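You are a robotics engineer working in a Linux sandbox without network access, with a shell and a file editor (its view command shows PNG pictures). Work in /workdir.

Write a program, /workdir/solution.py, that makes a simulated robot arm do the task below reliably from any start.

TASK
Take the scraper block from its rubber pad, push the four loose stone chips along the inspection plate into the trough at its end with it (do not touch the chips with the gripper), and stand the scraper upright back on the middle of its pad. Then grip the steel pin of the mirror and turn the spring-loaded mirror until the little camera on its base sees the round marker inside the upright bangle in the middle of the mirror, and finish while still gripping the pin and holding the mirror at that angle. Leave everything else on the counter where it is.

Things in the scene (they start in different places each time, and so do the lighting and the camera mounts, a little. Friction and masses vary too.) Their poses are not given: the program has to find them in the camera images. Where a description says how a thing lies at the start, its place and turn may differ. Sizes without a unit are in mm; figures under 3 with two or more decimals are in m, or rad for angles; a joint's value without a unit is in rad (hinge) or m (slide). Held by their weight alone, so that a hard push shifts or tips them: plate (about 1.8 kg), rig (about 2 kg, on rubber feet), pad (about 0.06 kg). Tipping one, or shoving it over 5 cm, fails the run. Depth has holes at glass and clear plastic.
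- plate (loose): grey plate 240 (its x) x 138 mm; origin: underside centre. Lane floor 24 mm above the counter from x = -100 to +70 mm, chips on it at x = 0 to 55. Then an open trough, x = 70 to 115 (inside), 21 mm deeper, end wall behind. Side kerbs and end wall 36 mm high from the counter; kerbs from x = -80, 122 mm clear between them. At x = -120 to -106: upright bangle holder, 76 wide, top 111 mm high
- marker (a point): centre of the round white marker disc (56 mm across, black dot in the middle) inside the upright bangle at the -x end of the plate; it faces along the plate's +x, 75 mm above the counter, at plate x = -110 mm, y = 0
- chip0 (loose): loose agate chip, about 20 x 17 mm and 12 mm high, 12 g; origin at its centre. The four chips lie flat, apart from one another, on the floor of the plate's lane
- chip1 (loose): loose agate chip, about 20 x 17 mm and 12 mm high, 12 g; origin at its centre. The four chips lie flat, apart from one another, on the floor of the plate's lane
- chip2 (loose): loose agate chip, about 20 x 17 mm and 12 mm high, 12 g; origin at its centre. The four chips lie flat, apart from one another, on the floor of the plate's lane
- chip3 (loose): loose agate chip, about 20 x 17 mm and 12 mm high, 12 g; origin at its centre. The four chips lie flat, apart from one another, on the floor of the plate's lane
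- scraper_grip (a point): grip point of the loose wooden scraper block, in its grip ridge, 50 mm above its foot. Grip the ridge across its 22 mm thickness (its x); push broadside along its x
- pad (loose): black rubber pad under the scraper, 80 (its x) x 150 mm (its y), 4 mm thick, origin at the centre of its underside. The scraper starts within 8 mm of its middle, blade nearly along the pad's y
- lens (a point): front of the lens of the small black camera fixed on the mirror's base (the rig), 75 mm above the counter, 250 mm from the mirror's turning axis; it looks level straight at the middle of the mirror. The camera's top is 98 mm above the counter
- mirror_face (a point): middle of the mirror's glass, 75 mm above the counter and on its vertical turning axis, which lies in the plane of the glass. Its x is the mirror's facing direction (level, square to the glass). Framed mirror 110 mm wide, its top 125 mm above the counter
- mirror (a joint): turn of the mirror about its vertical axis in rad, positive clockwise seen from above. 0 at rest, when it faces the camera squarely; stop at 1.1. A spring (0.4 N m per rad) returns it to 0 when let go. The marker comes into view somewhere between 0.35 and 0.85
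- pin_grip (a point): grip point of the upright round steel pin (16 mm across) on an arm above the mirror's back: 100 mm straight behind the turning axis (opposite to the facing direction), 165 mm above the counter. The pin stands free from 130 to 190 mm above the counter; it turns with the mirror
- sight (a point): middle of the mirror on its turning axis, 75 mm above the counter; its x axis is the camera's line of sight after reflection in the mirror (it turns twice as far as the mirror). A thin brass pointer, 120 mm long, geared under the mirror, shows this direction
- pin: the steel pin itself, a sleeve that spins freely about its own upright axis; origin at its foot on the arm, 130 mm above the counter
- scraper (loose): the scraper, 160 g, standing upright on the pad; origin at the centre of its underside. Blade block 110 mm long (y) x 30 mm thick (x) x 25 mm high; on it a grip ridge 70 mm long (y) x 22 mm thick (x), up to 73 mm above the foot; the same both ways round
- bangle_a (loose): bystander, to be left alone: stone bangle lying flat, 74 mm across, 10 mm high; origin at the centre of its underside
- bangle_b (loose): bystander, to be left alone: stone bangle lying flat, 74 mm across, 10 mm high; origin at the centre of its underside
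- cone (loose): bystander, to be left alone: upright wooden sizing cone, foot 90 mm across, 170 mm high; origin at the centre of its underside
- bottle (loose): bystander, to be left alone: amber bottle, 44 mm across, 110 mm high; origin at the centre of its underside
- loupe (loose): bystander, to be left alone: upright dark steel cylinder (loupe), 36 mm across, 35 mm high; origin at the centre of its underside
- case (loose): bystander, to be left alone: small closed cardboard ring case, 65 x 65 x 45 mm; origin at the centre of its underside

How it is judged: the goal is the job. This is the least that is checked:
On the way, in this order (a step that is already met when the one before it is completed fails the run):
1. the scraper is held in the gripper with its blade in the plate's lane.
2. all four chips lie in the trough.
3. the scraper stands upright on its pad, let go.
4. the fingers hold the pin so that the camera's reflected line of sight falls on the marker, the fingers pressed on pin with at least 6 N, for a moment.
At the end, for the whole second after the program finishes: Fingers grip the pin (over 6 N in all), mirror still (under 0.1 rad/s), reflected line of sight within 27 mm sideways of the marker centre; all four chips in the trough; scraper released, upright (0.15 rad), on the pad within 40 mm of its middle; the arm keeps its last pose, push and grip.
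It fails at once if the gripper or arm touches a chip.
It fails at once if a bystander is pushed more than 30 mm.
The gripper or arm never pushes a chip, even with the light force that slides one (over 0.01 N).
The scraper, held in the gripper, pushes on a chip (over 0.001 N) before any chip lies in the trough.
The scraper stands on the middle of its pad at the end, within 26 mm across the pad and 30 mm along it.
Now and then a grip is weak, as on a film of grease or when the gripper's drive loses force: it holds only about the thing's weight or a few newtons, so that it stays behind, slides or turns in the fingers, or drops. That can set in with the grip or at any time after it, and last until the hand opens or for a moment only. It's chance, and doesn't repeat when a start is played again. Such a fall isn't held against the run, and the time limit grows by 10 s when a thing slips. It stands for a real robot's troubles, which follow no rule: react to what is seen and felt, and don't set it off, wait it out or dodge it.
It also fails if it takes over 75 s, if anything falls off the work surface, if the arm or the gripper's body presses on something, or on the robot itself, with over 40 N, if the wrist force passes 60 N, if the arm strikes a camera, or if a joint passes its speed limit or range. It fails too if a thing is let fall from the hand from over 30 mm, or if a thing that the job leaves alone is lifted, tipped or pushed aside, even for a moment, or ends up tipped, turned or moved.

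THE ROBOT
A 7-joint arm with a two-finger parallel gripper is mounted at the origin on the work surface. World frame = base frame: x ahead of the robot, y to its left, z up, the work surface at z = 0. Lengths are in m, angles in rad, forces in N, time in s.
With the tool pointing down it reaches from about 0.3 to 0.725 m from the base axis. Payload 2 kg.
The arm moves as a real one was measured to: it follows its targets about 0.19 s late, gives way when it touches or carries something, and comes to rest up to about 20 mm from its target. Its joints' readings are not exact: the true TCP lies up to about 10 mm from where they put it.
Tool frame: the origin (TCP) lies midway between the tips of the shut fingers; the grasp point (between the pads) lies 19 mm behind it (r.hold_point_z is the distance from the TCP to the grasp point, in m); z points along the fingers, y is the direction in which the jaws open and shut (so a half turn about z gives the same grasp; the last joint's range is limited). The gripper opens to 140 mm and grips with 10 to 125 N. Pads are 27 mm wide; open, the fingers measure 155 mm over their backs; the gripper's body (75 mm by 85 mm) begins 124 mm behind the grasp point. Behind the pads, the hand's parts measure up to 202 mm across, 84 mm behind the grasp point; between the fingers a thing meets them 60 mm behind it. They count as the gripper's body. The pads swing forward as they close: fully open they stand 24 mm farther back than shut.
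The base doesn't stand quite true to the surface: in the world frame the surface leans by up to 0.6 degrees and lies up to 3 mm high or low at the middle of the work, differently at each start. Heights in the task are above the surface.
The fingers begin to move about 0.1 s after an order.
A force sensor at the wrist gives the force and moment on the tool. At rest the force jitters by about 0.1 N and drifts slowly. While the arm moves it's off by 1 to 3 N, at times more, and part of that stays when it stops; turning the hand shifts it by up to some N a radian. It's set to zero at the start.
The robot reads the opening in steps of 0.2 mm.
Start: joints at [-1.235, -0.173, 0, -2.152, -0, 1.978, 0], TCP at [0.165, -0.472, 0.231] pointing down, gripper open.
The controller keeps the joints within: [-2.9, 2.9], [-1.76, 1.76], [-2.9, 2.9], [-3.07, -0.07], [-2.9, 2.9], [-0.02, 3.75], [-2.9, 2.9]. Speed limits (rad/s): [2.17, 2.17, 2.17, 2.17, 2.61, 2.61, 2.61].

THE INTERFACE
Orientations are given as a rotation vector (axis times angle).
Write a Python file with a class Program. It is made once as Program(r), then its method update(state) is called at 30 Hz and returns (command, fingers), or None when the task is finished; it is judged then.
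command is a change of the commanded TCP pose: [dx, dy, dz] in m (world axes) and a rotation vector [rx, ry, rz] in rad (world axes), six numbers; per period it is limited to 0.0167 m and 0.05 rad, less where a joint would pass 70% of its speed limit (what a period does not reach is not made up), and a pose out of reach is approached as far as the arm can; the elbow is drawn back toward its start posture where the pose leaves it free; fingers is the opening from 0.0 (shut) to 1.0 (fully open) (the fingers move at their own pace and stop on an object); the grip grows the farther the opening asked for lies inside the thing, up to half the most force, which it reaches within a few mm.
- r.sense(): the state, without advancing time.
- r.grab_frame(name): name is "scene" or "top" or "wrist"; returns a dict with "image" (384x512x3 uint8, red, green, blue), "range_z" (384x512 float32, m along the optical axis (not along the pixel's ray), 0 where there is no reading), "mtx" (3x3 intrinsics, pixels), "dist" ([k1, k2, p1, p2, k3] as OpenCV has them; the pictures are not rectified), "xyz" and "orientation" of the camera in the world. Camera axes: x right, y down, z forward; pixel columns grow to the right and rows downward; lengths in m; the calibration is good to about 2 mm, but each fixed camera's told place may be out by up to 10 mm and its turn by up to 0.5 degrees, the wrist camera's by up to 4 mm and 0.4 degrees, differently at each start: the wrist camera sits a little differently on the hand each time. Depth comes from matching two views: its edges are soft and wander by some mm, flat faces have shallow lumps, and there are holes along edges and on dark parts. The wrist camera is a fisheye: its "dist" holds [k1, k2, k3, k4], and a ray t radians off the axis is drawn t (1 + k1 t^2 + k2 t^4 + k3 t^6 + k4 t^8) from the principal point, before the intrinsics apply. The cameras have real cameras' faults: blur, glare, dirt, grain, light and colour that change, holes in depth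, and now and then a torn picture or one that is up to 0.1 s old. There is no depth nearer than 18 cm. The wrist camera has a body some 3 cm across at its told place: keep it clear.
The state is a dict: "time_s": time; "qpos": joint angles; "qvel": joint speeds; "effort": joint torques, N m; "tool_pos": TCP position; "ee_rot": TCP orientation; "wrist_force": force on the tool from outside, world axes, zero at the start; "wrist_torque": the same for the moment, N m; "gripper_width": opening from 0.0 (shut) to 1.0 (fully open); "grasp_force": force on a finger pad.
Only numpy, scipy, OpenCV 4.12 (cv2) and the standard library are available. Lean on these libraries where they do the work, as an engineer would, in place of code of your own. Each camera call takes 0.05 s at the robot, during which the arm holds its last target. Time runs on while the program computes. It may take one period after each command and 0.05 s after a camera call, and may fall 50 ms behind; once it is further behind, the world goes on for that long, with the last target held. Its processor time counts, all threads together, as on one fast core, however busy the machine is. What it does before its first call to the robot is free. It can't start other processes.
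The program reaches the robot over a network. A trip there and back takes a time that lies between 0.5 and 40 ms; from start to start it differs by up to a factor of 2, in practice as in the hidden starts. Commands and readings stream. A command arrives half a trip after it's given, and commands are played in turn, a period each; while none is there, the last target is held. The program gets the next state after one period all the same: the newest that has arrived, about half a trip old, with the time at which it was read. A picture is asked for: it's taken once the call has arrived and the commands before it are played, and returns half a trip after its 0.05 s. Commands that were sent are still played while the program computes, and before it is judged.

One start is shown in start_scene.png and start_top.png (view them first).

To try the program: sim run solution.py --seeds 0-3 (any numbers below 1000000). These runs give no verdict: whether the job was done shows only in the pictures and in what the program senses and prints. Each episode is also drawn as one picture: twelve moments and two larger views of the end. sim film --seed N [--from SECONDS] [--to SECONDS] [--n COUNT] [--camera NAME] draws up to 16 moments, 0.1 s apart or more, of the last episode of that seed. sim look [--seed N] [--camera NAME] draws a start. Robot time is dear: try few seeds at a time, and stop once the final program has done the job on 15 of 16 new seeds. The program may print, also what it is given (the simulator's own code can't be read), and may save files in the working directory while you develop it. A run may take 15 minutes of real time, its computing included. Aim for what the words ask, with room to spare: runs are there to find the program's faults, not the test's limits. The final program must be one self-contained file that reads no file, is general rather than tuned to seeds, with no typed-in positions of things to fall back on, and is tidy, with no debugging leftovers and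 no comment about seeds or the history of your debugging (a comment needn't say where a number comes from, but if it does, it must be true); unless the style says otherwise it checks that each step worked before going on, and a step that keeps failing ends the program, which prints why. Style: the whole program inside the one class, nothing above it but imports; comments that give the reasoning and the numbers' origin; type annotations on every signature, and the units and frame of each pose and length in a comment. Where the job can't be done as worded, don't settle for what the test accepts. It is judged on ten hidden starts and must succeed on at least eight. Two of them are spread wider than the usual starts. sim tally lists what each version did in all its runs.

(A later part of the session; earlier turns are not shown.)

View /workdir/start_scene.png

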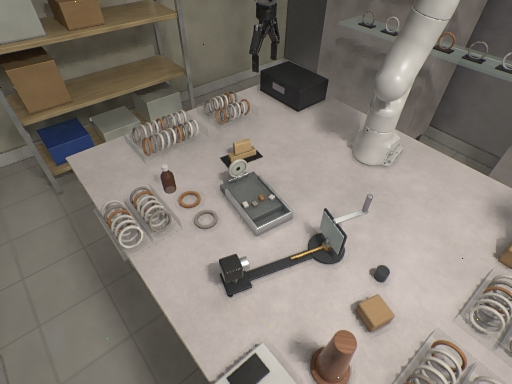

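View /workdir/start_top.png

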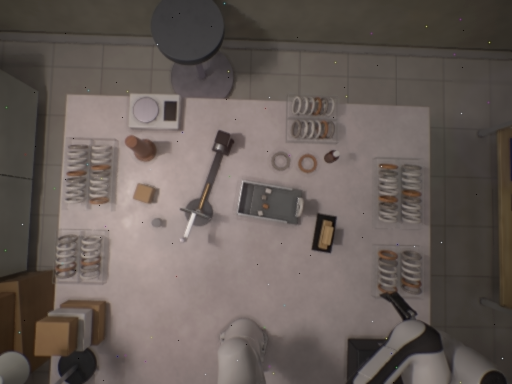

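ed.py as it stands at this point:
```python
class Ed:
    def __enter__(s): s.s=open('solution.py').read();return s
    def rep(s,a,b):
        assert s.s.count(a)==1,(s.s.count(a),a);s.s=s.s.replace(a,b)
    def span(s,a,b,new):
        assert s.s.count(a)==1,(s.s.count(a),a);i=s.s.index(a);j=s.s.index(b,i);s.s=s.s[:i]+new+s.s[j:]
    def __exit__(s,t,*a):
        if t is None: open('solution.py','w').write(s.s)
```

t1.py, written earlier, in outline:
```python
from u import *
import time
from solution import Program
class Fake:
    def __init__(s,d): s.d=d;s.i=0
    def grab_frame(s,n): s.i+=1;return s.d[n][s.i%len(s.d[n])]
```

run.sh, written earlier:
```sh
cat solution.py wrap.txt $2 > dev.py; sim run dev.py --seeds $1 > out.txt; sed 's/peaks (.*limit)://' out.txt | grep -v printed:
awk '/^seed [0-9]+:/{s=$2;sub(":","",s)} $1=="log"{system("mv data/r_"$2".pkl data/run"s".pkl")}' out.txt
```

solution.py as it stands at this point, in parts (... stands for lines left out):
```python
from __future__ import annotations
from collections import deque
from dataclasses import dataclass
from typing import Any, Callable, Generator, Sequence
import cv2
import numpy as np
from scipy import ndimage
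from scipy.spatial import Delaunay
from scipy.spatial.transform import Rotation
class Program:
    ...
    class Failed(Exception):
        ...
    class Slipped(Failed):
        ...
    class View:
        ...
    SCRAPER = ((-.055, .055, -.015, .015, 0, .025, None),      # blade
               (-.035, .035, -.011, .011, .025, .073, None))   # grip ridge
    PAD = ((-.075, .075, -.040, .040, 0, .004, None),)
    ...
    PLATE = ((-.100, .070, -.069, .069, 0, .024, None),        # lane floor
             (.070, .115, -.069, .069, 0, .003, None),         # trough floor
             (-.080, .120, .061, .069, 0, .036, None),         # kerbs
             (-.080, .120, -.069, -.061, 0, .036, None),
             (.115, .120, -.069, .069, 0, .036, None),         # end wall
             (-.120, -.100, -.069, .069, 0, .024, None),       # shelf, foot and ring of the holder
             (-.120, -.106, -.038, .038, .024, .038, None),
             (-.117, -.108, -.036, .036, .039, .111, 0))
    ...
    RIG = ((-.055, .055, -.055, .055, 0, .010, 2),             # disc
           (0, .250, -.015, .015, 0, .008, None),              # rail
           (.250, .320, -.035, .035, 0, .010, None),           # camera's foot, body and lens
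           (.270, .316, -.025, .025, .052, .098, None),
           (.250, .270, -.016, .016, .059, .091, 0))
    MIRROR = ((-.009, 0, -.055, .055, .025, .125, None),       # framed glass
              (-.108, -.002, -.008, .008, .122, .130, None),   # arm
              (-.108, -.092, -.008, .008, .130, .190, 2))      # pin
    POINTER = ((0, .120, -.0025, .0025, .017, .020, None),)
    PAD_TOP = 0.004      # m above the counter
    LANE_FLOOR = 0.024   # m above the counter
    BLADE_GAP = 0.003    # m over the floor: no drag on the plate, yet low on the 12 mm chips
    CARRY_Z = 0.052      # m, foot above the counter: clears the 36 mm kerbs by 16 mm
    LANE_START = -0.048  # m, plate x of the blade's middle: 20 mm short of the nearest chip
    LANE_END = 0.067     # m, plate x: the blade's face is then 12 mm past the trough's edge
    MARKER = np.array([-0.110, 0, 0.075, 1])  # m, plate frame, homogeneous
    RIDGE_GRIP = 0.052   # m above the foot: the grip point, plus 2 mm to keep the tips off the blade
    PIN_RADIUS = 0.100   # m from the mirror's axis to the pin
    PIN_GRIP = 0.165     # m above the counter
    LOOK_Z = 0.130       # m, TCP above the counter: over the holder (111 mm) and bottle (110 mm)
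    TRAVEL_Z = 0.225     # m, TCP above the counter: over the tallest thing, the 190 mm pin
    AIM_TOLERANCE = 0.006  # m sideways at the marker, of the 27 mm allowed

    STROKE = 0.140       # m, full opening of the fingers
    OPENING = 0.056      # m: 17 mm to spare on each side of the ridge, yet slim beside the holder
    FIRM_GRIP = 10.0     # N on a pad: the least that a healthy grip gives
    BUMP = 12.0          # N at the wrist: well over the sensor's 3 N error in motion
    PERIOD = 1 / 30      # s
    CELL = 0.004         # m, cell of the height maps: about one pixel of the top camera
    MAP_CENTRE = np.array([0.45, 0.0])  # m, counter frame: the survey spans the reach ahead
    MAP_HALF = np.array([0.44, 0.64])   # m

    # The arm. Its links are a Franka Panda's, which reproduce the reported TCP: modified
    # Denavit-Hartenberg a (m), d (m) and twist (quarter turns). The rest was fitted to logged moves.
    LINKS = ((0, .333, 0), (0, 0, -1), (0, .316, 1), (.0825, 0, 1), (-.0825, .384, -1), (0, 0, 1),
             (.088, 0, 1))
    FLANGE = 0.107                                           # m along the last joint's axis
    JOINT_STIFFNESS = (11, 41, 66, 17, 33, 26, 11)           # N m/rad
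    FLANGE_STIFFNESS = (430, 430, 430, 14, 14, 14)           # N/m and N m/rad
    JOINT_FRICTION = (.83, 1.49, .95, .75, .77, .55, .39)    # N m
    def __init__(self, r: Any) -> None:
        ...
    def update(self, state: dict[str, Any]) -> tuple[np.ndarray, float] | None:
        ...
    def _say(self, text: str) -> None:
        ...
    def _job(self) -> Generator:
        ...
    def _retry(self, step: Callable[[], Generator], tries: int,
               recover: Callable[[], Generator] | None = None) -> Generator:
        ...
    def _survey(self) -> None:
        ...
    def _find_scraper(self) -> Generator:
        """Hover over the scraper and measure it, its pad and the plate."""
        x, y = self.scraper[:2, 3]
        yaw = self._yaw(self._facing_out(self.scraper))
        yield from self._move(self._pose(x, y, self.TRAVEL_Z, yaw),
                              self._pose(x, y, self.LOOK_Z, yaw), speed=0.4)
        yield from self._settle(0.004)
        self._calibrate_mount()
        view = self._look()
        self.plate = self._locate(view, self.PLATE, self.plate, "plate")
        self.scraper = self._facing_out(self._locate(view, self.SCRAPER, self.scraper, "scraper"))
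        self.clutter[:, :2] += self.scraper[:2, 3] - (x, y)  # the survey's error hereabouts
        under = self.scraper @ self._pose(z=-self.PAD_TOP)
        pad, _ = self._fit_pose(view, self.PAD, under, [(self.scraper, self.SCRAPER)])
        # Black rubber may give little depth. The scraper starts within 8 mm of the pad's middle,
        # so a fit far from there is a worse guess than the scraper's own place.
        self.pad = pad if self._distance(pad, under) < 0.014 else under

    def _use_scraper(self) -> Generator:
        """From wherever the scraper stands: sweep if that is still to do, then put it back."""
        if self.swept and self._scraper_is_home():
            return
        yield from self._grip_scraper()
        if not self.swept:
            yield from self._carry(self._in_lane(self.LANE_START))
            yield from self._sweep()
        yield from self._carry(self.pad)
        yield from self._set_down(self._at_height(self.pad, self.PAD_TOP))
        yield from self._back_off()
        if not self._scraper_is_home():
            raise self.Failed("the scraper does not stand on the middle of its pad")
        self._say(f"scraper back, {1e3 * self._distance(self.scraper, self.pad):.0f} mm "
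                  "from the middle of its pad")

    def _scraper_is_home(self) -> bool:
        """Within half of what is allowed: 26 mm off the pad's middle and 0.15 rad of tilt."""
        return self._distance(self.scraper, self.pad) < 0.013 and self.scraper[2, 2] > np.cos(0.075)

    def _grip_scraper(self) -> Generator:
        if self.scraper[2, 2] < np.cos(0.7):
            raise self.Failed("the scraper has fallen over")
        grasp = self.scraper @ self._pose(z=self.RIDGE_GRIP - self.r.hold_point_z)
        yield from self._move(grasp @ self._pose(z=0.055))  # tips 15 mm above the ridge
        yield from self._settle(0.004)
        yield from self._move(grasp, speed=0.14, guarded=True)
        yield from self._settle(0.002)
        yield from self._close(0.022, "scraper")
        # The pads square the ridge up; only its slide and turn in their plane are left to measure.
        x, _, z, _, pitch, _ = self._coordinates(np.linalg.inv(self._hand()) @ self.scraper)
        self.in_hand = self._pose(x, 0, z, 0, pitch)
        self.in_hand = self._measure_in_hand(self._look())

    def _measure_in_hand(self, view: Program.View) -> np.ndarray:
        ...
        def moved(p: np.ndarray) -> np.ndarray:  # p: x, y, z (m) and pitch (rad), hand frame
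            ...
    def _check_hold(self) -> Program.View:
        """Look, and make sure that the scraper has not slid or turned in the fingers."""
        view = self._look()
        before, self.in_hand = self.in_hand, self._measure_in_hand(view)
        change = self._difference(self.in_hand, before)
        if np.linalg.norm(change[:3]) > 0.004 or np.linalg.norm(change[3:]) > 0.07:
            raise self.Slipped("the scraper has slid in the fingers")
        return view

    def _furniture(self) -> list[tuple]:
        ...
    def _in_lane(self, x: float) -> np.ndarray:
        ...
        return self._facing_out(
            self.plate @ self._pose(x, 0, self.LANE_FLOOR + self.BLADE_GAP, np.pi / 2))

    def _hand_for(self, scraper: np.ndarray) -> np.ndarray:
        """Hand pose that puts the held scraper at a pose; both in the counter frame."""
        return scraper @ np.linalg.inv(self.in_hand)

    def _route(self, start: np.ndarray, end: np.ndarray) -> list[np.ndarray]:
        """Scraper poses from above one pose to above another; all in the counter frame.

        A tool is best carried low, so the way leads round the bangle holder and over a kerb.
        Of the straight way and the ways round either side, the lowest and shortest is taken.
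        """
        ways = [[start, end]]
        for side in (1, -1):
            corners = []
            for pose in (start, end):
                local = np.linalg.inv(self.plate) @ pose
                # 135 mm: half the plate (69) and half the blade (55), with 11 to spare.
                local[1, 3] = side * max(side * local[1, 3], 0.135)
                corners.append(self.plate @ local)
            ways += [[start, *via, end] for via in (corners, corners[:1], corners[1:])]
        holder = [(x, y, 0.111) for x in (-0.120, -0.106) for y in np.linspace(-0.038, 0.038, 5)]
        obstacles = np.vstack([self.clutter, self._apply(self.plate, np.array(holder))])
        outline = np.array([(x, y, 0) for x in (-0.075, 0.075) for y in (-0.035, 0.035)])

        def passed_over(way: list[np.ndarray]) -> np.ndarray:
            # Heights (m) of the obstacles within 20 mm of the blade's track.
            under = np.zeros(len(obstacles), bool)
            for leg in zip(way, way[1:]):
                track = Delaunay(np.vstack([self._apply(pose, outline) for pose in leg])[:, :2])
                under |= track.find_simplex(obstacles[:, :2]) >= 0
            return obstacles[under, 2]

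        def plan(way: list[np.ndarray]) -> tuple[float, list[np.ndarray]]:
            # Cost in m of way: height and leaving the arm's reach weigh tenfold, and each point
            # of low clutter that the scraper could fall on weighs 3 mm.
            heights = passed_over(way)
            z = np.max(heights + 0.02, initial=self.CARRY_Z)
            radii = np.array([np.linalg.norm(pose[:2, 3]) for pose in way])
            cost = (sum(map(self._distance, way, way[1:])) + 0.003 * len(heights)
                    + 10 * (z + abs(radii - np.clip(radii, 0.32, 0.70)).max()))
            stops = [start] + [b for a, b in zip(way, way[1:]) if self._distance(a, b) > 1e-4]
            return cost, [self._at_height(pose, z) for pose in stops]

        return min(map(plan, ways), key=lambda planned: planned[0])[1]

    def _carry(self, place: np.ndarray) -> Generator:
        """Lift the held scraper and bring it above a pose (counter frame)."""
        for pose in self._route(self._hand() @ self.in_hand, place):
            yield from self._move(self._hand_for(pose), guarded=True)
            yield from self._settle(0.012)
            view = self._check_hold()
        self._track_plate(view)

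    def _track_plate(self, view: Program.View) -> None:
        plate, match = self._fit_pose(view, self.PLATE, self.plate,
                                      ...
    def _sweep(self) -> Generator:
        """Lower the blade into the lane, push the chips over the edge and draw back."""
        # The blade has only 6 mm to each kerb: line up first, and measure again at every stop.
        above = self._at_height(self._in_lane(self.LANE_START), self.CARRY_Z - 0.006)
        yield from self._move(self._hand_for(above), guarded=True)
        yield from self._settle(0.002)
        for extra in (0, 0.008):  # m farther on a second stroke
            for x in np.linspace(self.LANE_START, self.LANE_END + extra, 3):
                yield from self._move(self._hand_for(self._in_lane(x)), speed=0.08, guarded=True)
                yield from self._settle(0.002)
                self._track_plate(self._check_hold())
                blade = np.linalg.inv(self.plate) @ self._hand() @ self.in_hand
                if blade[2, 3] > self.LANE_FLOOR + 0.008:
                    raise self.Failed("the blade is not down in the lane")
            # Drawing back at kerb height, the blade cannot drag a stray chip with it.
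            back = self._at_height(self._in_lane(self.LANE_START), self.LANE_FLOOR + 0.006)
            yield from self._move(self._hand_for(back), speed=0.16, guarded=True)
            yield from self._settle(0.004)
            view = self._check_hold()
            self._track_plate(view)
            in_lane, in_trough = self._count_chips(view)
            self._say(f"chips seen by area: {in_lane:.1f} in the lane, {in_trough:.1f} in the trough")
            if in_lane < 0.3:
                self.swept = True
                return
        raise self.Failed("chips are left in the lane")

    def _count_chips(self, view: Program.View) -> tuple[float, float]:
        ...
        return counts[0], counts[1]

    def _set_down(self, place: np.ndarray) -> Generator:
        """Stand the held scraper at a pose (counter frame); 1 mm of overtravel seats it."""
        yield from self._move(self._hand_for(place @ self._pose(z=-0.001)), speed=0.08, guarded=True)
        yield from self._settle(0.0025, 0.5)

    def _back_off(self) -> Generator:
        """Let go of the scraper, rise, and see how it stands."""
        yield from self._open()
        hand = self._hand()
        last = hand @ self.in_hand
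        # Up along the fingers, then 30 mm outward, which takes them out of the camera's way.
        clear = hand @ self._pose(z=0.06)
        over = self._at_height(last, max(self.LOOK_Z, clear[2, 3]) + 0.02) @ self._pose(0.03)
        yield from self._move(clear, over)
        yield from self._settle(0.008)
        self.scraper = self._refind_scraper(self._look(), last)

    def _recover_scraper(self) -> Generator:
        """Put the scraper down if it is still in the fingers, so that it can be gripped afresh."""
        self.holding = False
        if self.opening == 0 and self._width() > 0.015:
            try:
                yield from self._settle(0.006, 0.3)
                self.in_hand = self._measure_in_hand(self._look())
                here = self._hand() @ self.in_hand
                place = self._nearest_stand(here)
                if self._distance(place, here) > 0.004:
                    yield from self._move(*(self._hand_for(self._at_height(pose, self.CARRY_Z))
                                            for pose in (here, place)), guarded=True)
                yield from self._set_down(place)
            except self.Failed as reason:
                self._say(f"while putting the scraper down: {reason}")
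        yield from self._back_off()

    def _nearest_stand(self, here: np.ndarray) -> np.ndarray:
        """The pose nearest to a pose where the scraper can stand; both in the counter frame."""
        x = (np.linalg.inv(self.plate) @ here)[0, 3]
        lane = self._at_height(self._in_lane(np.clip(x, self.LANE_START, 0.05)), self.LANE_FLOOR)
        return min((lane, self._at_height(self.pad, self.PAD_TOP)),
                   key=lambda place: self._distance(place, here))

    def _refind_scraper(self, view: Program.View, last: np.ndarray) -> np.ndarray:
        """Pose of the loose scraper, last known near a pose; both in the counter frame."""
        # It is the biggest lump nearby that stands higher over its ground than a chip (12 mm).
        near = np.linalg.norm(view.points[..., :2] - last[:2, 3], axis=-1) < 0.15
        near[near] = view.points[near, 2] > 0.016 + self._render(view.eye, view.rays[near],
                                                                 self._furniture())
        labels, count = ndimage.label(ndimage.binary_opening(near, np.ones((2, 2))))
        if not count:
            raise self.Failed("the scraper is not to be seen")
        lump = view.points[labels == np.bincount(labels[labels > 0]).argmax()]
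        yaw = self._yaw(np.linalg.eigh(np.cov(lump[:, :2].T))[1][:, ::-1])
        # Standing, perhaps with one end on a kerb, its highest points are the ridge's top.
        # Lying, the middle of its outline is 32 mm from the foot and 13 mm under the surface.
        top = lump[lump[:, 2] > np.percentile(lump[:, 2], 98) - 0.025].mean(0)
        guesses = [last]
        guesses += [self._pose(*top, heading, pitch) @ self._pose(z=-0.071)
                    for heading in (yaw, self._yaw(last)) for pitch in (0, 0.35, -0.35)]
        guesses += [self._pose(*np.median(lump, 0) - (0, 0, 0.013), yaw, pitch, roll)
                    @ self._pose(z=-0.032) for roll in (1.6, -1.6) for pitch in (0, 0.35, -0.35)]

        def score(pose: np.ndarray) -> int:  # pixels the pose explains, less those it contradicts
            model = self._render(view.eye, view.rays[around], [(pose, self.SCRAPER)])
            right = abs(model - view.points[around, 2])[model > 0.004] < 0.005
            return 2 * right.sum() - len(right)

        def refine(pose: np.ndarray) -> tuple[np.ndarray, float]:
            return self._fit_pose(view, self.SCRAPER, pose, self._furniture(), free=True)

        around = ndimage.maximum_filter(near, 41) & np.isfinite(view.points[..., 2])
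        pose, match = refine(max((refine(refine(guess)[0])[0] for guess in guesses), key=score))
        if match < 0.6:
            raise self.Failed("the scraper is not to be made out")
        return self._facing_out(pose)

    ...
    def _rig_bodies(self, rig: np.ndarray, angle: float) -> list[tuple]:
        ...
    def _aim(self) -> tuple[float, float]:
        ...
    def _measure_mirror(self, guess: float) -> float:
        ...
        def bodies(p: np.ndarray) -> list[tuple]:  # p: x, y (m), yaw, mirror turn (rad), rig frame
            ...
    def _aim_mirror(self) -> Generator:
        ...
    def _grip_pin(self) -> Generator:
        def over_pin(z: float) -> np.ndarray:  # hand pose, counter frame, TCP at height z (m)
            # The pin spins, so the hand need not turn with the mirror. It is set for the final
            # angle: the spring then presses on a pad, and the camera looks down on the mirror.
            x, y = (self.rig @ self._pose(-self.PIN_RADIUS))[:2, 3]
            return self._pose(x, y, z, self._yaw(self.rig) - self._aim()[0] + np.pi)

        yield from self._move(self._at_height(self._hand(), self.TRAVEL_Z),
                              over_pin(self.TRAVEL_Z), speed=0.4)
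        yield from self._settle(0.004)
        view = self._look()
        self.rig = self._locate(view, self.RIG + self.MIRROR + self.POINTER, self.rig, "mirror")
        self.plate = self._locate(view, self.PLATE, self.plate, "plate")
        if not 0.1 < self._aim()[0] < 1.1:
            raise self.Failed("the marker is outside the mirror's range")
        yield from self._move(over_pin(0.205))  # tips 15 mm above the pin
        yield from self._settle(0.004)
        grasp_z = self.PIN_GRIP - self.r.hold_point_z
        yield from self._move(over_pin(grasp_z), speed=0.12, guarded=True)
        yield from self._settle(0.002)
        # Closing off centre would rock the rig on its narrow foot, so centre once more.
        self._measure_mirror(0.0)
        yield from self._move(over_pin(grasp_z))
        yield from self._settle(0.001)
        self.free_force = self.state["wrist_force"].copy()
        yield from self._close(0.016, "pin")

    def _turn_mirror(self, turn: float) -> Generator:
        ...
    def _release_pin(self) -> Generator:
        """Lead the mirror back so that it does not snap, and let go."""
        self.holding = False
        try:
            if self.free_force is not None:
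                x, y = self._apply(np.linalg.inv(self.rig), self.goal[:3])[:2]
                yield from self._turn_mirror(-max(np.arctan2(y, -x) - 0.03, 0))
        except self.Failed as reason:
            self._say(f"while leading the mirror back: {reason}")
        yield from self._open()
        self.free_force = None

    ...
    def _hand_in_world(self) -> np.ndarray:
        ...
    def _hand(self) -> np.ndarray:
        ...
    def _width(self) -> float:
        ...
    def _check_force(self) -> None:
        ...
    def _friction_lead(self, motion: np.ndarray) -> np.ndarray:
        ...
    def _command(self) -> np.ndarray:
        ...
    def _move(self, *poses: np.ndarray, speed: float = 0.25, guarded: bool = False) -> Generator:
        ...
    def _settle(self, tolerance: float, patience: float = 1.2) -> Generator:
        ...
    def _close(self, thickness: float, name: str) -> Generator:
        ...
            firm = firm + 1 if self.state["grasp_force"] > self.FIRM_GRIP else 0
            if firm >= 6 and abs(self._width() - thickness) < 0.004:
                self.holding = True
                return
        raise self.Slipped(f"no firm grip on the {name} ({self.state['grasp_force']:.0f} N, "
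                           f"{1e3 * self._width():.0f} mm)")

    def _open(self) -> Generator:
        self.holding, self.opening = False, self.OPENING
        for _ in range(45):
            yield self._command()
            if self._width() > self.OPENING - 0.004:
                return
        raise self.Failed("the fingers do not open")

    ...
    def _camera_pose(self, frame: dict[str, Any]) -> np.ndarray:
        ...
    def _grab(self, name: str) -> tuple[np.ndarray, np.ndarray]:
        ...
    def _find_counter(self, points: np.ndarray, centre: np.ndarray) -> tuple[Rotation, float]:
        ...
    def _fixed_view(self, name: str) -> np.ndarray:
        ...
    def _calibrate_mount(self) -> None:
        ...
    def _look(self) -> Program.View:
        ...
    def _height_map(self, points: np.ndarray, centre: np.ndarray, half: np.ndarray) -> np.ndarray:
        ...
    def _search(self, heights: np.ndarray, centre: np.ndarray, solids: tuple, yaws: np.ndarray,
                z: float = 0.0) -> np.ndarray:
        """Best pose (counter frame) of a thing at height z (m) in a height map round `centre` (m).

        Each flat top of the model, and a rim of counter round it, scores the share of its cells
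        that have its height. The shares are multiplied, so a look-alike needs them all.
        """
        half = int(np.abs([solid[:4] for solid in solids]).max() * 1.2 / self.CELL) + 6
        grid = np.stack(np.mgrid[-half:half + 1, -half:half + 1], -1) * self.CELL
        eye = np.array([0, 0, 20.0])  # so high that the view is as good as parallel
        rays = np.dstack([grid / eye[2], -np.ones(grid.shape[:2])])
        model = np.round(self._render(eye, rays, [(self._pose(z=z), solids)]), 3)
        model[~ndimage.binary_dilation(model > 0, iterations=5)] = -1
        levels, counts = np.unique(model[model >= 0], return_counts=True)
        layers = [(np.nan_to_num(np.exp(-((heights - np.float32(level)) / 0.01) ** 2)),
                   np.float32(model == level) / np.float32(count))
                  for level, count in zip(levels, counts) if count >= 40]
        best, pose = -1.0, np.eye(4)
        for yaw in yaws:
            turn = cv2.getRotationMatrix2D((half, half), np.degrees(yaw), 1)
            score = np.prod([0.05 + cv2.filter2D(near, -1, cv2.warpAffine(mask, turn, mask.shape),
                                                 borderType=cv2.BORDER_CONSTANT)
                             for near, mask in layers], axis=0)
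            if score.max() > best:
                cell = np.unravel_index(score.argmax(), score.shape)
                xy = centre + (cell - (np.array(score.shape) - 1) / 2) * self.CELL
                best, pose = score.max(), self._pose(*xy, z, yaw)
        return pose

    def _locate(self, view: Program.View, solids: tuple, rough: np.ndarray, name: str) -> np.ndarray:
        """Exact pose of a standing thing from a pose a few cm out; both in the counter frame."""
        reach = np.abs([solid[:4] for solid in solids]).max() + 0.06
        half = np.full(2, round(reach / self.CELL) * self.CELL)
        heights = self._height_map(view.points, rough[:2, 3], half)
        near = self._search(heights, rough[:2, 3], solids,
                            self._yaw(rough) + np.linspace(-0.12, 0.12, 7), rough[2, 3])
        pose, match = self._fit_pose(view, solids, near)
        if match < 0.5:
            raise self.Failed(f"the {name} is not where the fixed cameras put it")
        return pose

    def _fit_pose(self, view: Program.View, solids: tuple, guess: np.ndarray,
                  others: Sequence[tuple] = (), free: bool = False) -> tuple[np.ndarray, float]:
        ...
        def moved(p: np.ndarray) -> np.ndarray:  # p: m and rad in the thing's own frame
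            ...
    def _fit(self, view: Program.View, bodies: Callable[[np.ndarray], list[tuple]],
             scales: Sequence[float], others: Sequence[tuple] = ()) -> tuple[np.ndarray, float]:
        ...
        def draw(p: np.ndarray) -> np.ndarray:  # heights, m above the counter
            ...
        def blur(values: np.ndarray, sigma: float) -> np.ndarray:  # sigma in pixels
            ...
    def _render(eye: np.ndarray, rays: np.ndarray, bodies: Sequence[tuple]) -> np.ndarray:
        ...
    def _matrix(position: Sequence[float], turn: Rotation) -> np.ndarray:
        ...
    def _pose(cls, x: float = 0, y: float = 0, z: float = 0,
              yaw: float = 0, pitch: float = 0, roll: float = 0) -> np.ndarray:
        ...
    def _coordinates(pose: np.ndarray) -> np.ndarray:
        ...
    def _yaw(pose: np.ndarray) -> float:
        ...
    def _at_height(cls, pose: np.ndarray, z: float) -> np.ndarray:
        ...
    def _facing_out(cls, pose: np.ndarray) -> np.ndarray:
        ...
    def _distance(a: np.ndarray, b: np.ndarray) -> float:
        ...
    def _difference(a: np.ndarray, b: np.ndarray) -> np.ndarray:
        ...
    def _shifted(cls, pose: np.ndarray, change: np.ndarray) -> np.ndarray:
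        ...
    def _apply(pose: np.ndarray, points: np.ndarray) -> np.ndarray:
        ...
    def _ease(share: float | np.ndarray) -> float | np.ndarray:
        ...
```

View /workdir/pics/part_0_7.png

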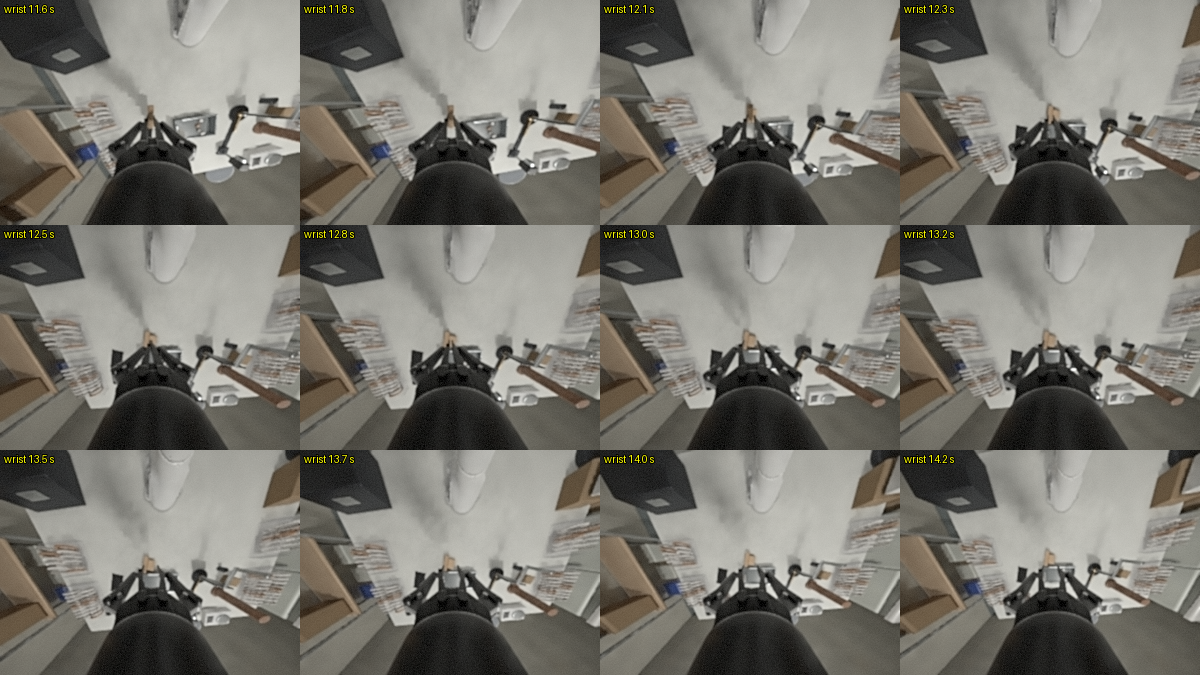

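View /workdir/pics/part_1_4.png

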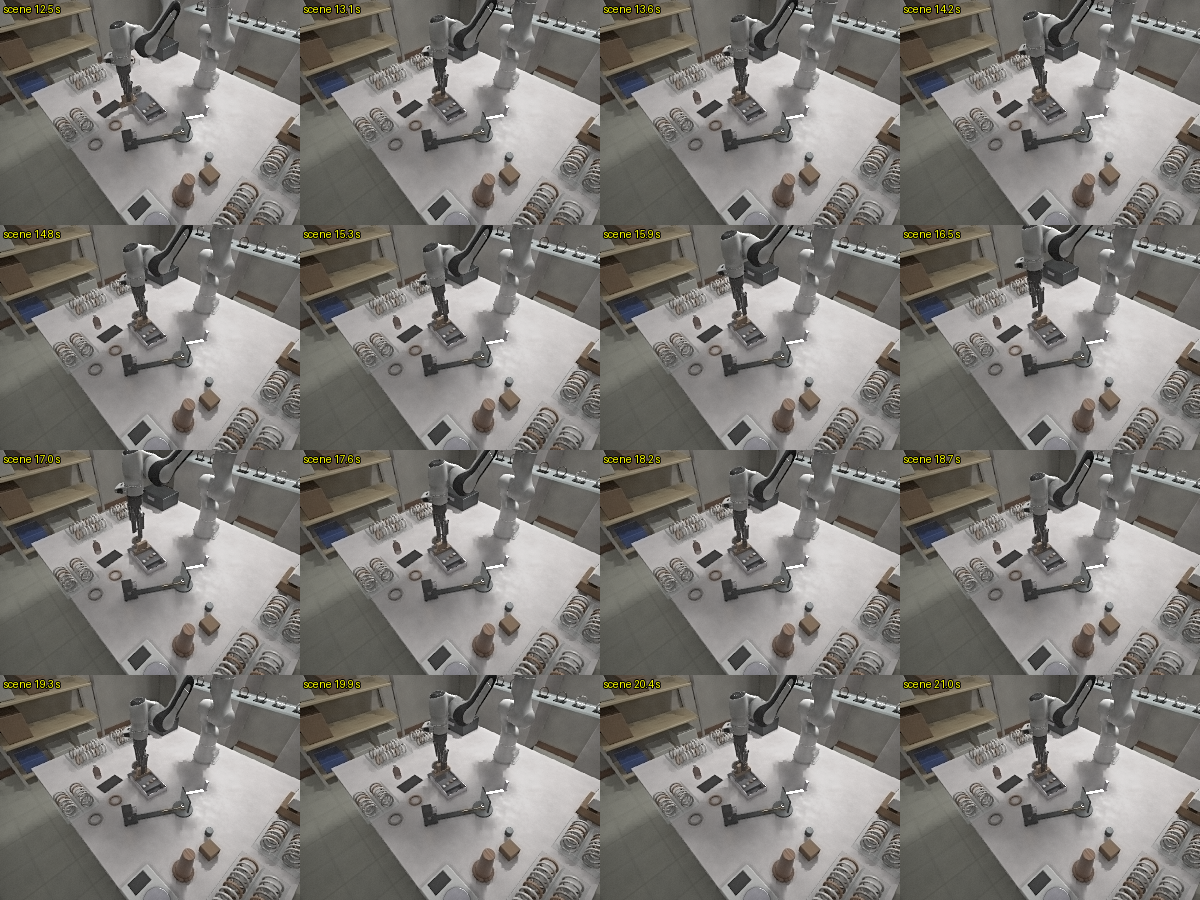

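```bash
cd /workdir; python3 - <<'E'
from ed import Ed
with Ed() as e:
    e.rep("    OPENING = 0.056      # m: 17 mm to spare on each side of the ridge, yet slim beside the holder\n","    OPENING = 0.048      # m: 13 mm to spare on each side of the ridge, yet slim beside the holder\n    WIDE_OPENING = 0.094  # m: 12 mm to spare at each end of the ridge\n")
    e.rep("np.array([0.45, 0.0])  #","np.array([0.52, 0.0])  #")
    e.span('''        self.plate = self._locate(view, self.PLATE, self.plate, "plate")
        self.scraper =''',"        under = self.scraper",'''        self.scraper = self._facing_out(self._locate(view, self.SCRAPER, self.scraper, "scraper"))
        # The survey's error at the scraper holds for its neighbours too.
        offset = self._pose(*self.scraper[:2, 3] - (x, y))
        self.clutter, self.plate = self._apply(offset, self.clutter), offset @ self.plate
        # The fingers may hide most of the plate from here; then the survey will do for the route.
        plate, match = self._fit_pose(view, self.PLATE, self.plate)
        if match > 0.7 and self._distance(plate, self.plate) < 0.02:
            self.plate = plate
''')
    e.rep('''        yield from self._grip_scraper()
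        if not self.swept:''','''        if self.scraper[2, 2] < np.cos(np.pi / 4):
            yield from self._stand_scraper_up()
        yield from self._grip_scraper()
        if not self.swept:''')
    e.span("    def _grip_scraper(","        # The pads square",'''    def _reach_and_close(self, grasp: np.ndarray, thickness: float) -> Generator:
        """Come along the fingers to a hand pose (counter frame); grip that much (m) of scraper."""
        yield from self._move(grasp @ self._pose(z=0.055))  # tips 15 mm clear of the ridge
        yield from self._settle(0.004)
        yield from self._move(grasp, speed=0.14, guarded=True)
        yield from self._settle(0.002)
        yield from self._close(thickness, "scraper")

    def _grip_scraper(self) -> Generator:
        """Grip the standing scraper's ridge across its thickness."""
        if self.scraper[2, 2] < np.cos(np.pi / 4):
            raise self.Failed("the scraper is not standing")
        yield from self._reach_and_close(
            self.scraper @ self._pose(z=self.RIDGE_GRIP - self.r.hold_point_z), 0.022)
''')
    e.span("        holder = [(x, y, 0.111)","        def plan(","\n")
    e.rep("heights = passed_over(way)","heights = self._passed_over(way)")
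    e.rep("    def _route(",'''    def _obstacles(self) -> np.ndarray:
        """Points (m, counter frame) on the clutter and on the plate's bangle holder."""
        holder = np.mgrid[-0.120:-0.106:2j, -0.038:0.038:5j, 0.051:0.111:4j].reshape(3, -1).T
        return np.vstack([self.clutter, self._apply(self.plate, holder)])

    def _passed_over(self, way: list[np.ndarray]) -> np.ndarray:
        """Heights (m) of obstacles within 20 mm of a scraper led through poses (counter frame)."""
        obstacles = self._obstacles()
        outline = np.array([(x, y, 0) for x in (-0.075, 0.075) for y in (-0.035, 0.035)])
        under = np.zeros(len(obstacles), bool)
        for leg in zip(way, way[1:]):
            track = Delaunay(np.vstack([self._apply(pose, outline) for pose in leg])[:, :2])
            under |= track.find_simplex(obstacles[:, :2]) >= 0
        return obstacles[under, 2]

    def _route(''')
    e.rep("            view = self._check_hold()\n        self._track_plate(view)\n\n    def _track_plate(self, view: Program.View) -> None:\n",'            self._check_hold()\n\n    def _track_plate(self, view: Program.View) -> None:\n        """Refine the plate\'s pose in a picture that also shows the held scraper."""\n')
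    e.rep("        above = self._at_height(self._in_lane",'''        view = self._look()
        self.plate = self._locate(view, self.PLATE, self.plate, "plate",
                                  [(view.hand @ self.in_hand, self.SCRAPER)])
        above = self._at_height(self._in_lane''')
    e.rep("            # Drawing back at kerb height, the blade cannot drag a stray chip with it.\n","            # Draw back a little higher, so as not to rub the floor, until the lane is in view.\n")
    e.rep("            if in_lane < 0.3:\n","            if in_lane < 0.3 and in_trough > 2:  # four chips that landed on end would show as 2.4\n")
    e.rep('"chips are left in the lane"','"the chips are not all in the trough"')
    e.rep('''    def _back_off(self) -> Generator:
        """Let go of the scraper, rise, and see how it stands."""
        yield from self._open()
        hand = self._hand()
        last = hand @ self.in_hand
''','''    def _back_off(self) -> Generator:
        """Let go of the scraper, rise, and see how it stands."""
        hand = self._hand()
        last = self._facing_out(hand @ self.in_hand) if self.opening == 0 else self.scraper
        self.scraper = last
        by_its_ends = self._width() > self.OPENING + 0.005
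        yield from self._open(self.WIDE_OPENING if by_its_ends else self.OPENING)
''')
    e.rep('''        clear = hand @ self._pose(z=0.06)
        over = self._at_height(last, max(self.LOOK_Z, clear[2, 3]) + 0.02) @ self._pose(0.03)
        yield from self._move(clear, over)
''','''        over = self._at_height(last, self.LOOK_Z + 0.02) @ self._pose(0.03)
        clear = hand @ self._pose(z=np.clip(over[2, 3] - hand[2, 3], 0, 0.07))
        yield from self._move(clear, over)
        self.opening = self.OPENING
''')
    e.span("    def _recover_scraper(","    def _refind_scraper(",'''    # ------------------------------------------------------------------ after a slip

    def _recover_scraper(self) -> Generator:
        """Put the scraper down if it is still in the fingers, so that it can be gripped afresh."""
        self.holding = False
        yield from self._settle(0.006, 0.3)
        if self.opening == 0 and self._width() > 0.015:
            try:
                self.in_hand = self._measure_in_hand(self._look())
                here = self._hand() @ self.in_hand
                place = self._nearest_stand(here)
                if self._distance(place, here) > 0.006:
                    yield from self._move(*map(self._hand_for, self._route(here, place)),
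                                          guarded=True)
                yield from self._set_down(place)
            except self.Failed as reason:
                self._say(f"while putting the scraper down: {reason}")
        yield from self._back_off()

    def _nearest_stand(self, here: np.ndarray) -> np.ndarray:
        """The pose nearest to a pose where the scraper can stand; both in the counter frame."""
        below = self._at_height(here, 0)
        foot = self._apply(below, np.mgrid[-.058:.058:25j, -.018:.018:5j, 0:1].reshape(3, -1).T)
        eye = below[:3, 3] + (0, 0, self.FAR)
        ground = self._render(eye, foot - eye, self._furniture())
        if np.ptp(ground) < 0.001 and ground.max() < 0.01 and len(self._passed_over([below] * 2)) < 5:
            return self._at_height(here, ground.max())  # all on bare counter, or all on the pad
        x = (np.linalg.inv(self.plate) @ here)[0, 3]
        lane = self._at_height(self._in_lane(np.clip(x, self.LANE_START, 0.05)), self.LANE_FLOOR)
        return min((lane, self._at_height(self.pad, self.PAD_TOP)),
                   key=lambda place: self._distance(place, here))

    def _stand_scraper_up(self) -> Generator:
        """Right a scraper that lies on its side, on the spot.

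        The hand leans 45 degrees towards the ridge's top, grips the ridge by its ends and swings
        to 45 degrees the other way, which turns the scraper by the quarter turn it needs.
        """
        lying = self.scraper if self.scraper[2, 1] > 0 else self.scraper @ self._pose(yaw=np.pi)
        # Tips 46 mm from the foot: their corners then clear both the blade and the ground.
        grasp = self._pose(0, 0.001, 0.046, roll=-np.pi / 4) @ self._pose(yaw=np.pi / 2)
        middle = lying @ self._pose(z=0.046)
        place = self._at_height(middle, max(middle[2, 3] - 0.013, 0))
        if not (self._hand_fits(lying @ grasp) and self._hand_fits(place @ grasp)):
            raise self.Failed("the scraper has fallen over where the hand has no room to right it")
        self.opening, self.in_hand = self.WIDE_OPENING, np.linalg.inv(grasp)
        yield from self._move(self._pose(z=self.LOOK_Z) @ lying @ grasp)
        yield from self._reach_and_close(lying @ grasp, 0.070)
        # Both poses put the TCP 70 mm up; the blade's corners swing 48 mm round it.
        yield from self._move(self._pose(z=0.057) @ lying @ grasp,
                              self._pose(z=0.024) @ place @ grasp, guarded=True)
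        yield from self._settle(0.004)
        yield from self._set_down(place)
        yield from self._back_off()
        self._say("the fallen scraper has been turned upright")

    def _hand_fits(self, hand: np.ndarray) -> bool:
        """Whether a leaning hand pose (counter frame) is within reach and clear of obstacles."""
        x, y, z = self._apply(np.linalg.inv(hand), self._obstacles()).T
        fingers = (z > 0) & (abs(x) < 0.02) & (abs(y) < np.minimum(0.055 + 0.35 * z, 0.09))
        body = (x > np.where(z > 0.2, -0.09, -0.04)) & (x < 0.04) & (abs(y) < 0.05)  # with camera
        flange = self._apply(hand, np.array([0, 0, 0.244]))
        return (not np.where(z < 0.143, fingers, body).any()
                and 0.28 < np.linalg.norm(flange[:2]) < 0.75)

''')
    e.rep('''    def _open(self) -> Generator:
        self.holding, self.opening = False, self.OPENING
''','''    def _open(self, width: float) -> Generator:
        """Open the fingers to a width (m)."""
        self.holding, self.opening = False, width
''');e.rep("self._width() > self.OPENING - 0.004","self._width() > width - 0.004")
    e.rep("yield from self._open()\n        self.free_force","yield from self._open(self.OPENING)\n        self.free_force")
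    e.rep("        eye = np.array([0, 0, 20.0])  # so high that the view is as good as parallel\n","        eye = np.array([0, 0, self.FAR])\n")
    e.rep("    MAP_CENTRE =","    FAR = 20.0           # m: from this height a view is as good as parallel\n    MAP_CENTRE =")
    e.rep('''                z: float = 0.0) -> np.ndarray:
        """Best pose (counter frame) of a thing at height z (m) in a height map round `centre` (m).

''','''                z: float = 0.0, within: float = np.inf) -> np.ndarray:
        """Best pose (counter frame) of a thing at height z (m) in a height map round `centre` (m).

        Tried are the given yaws (rad) at every cell `within` (m) of the centre.
''')
    e.rep("        best, pose = -1.0, np.eye(4)\n","        offsets = (np.stack(np.indices(heights.shape), -1) - np.array(heights.shape) // 2) * self.CELL\n        allowed = np.linalg.norm(offsets, axis=-1) < within\n        best, pose = -1.0, np.eye(4)\n")
    e.rep("for near, mask in layers], axis=0)","for near, mask in layers], axis=0) * allowed")
    e.rep('''                xy = centre + (cell - (np.array(score.shape) - 1) / 2) * self.CELL
                best, pose = score.max(), self._pose(*xy, z, yaw)''','''                best, pose = score.max(), self._pose(*centre + offsets[cell], z, yaw)''')
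    e.rep("rough: np.ndarray, name: str) -> np.ndarray:","rough: np.ndarray, name: str,\n                others: Sequence[tuple] = ()) -> np.ndarray:")
    e.rep("7), rough[2, 3])\n        pose, match = self._fit_pose(view, solids, near)","7), rough[2, 3], 0.06)\n        pose, match = self._fit_pose(view, solids, near, others)")
    e.rep('''the {name} is not where the fixed cameras put it''','''the {name} is not where it was last seen''')
E
cat > t2.py <<'E'
# margin of the survey: best score against the best elsewhere
from t1 import *
import solution
prod=np.prod
for i in range(8):
    p,d=start(i);S=[]
    def spy(a,axis=None,**k):
        r=prod(a,axis=axis,**k)
        if np.ndim(r)==2:S.append(r)
        return r
    np.prod=spy;p._survey();np.prod=prod;o=[]
    for s in (S[:72],S[72:144],S[144:]):
        s=np.array(s);a,b,c=np.unravel_index(s.argmax(),s.shape);m=s.max();s[np.arange(a-6,a+7)%len(s),max(b-12,0):b+13,max(c-12,0):c+13]=0;o+=['%.3f/%.4f'%(m,s.max())]
    p.scraper=p._facing_out(p.scraper);t=time.process_time();r=p._route(p.scraper,p._in_lane(p.LANE_START))
    print(i,o,round(time.process_time()-t,2),[(np.linalg.inv(p.plate)@T)[:3,3].round(3).tolist() for T in r])
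E
python3 t2.py
sed -i "s/c={.*}.get/c={'69146':x>-.21,'76079':s.swept and x<-.2,'35385':x>-.15}.get/" inj.txt; sh run.sh 6-7 inj.txt;  sh run.sh 1 inj.txt
```

```text
0 ['0.259/0.1476', '0.061/0.0026', '0.225/0.0613'] 0.01 [[-0.199, 0.046, 0.052], [-0.199, 0.135, 0.052], [-0.048, 0.135, 0.052], [-0.048, 0.0, 0.052]]
1 ['0.320/0.1668', '0.100/0.0029', '0.255/0.0621'] 0.01 [[-0.339, -0.013, 0.052], [-0.339, 0.135, 0.052], [-0.048, 0.135, 0.052], [-0.048, 0.0, 0.052]]
2 ['0.289/0.1687', '0.070/0.0027', '0.224/0.0459'] 0.01 [[-0.202, -0.052, 0.052], [-0.202, -0.135, 0.052], [-0.048, -0.135, 0.052], [-0.048, 0.0, 0.052]]
3 ['0.307/0.1624', '0.140/0.0031', '0.232/0.0565'] 0.01 [[-0.192, -0.12, 0.052], [-0.048, -0.135, 0.052], [-0.048, -0.0, 0.052]]
4 ['0.262/0.1517', '0.083/0.0027', '0.235/0.0547'] 0.01 [[-0.126, -0.185, 0.052], [-0.048, -0.135, 0.052], [-0.048, 0.0, 0.052]]
5 ['0.315/0.1642', '0.096/0.0039', '0.255/0.0569'] 0.01 [[-0.219, 0.117, 0.052], [-0.048, 0.135, 0.052], [-0.048, -0.0, 0.052]]
6 ['0.274/0.1484', '0.065/0.0027', '0.230/0.0679'] 0.01 [[-0.217, -0.087, 0.057], [-0.217, 0.135, 0.057], [-0.048, 0.135, 0.057], [-0.048, 0.0, 0.057]]
7 ['0.299/0.1725', '0.079/0.0030', '0.268/0.0567'] 0.04 [[-0.309, -0.007, 0.052], [-0.309, 0.135, 0.052], [-0.048, 0.135, 0.052], [-0.048, 0.0, 0.052]]
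seed 6: ran (23.45 s, 3.81 s of it while the program computed)
   {'wrist_N': 6.13, 'joint_speed': 0.37}
      9.9 s  the grip has given way (9 N, 22 mm); trying again
    INJECT 17.6 [-0.144  0.13   0.066]
     18.1 s  the grip has given way (0 N, 26 mm); trying again
     19.6 s  the scraper has fallen over where the hand has no room to right it; trying again
     20.9 s  the scraper has fallen over where the hand has no room to right it; trying again
     21.6 s  giving up: the scraper has fallen over where the hand has no room to right it
    log 35385 mount [0.0013 0.0031 0.    ]
seed 7: ran (65.75 s, 3.93 s of it while the program computed)
   {'wrist_N': 17.88, 'joint_speed': 0.7}
    INJECT 11.6 [-0.209  0.131  0.052]
     12.1 s  the grip has given way (0 N, 21 mm); trying again
     23.9 s  the hand has bumped into something; trying again
     24.3 s  while putting the scraper down: the hand has bumped into something
     40.7 s  chips seen by area: 0.0 in the lane, 3.9 in the trough
     48.6 s  scraper back, 5 mm from the middle of its pad
     64.0 s  holding the mirror at 0.628 rad, +4 mm off the marker
    log 69146 mount [0.0013 0.0012 0.    ]
seed 6 drawn, picture: /workdir/pics/film_25_6.png
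seed 7 drawn, picture: /workdir/pics/film_25_7.png
2 run
seed 1: ran (50.32 s, 3.92 s of it while the program computed)
   {'wrist_N': 6.32, 'joint_speed': 0.36}
     21.5 s  chips seen by area: 0.0 in the lane, 4.0 in the trough
    INJECT 24.7 [-0.206  0.137  0.054]
     25.2 s  the grip has given way (0 N, 21 mm); trying again
     34.7 s  scraper back, 2 mm from the middle of its pad
     48.6 s  holding the mirror at 0.540 rad, +1 mm off the marker
    log 76079 mount [ 0.0027 -0.0007  0.    ]
seed 1 drawn, picture: /workdir/pics/film_26_1.png
1 run
```

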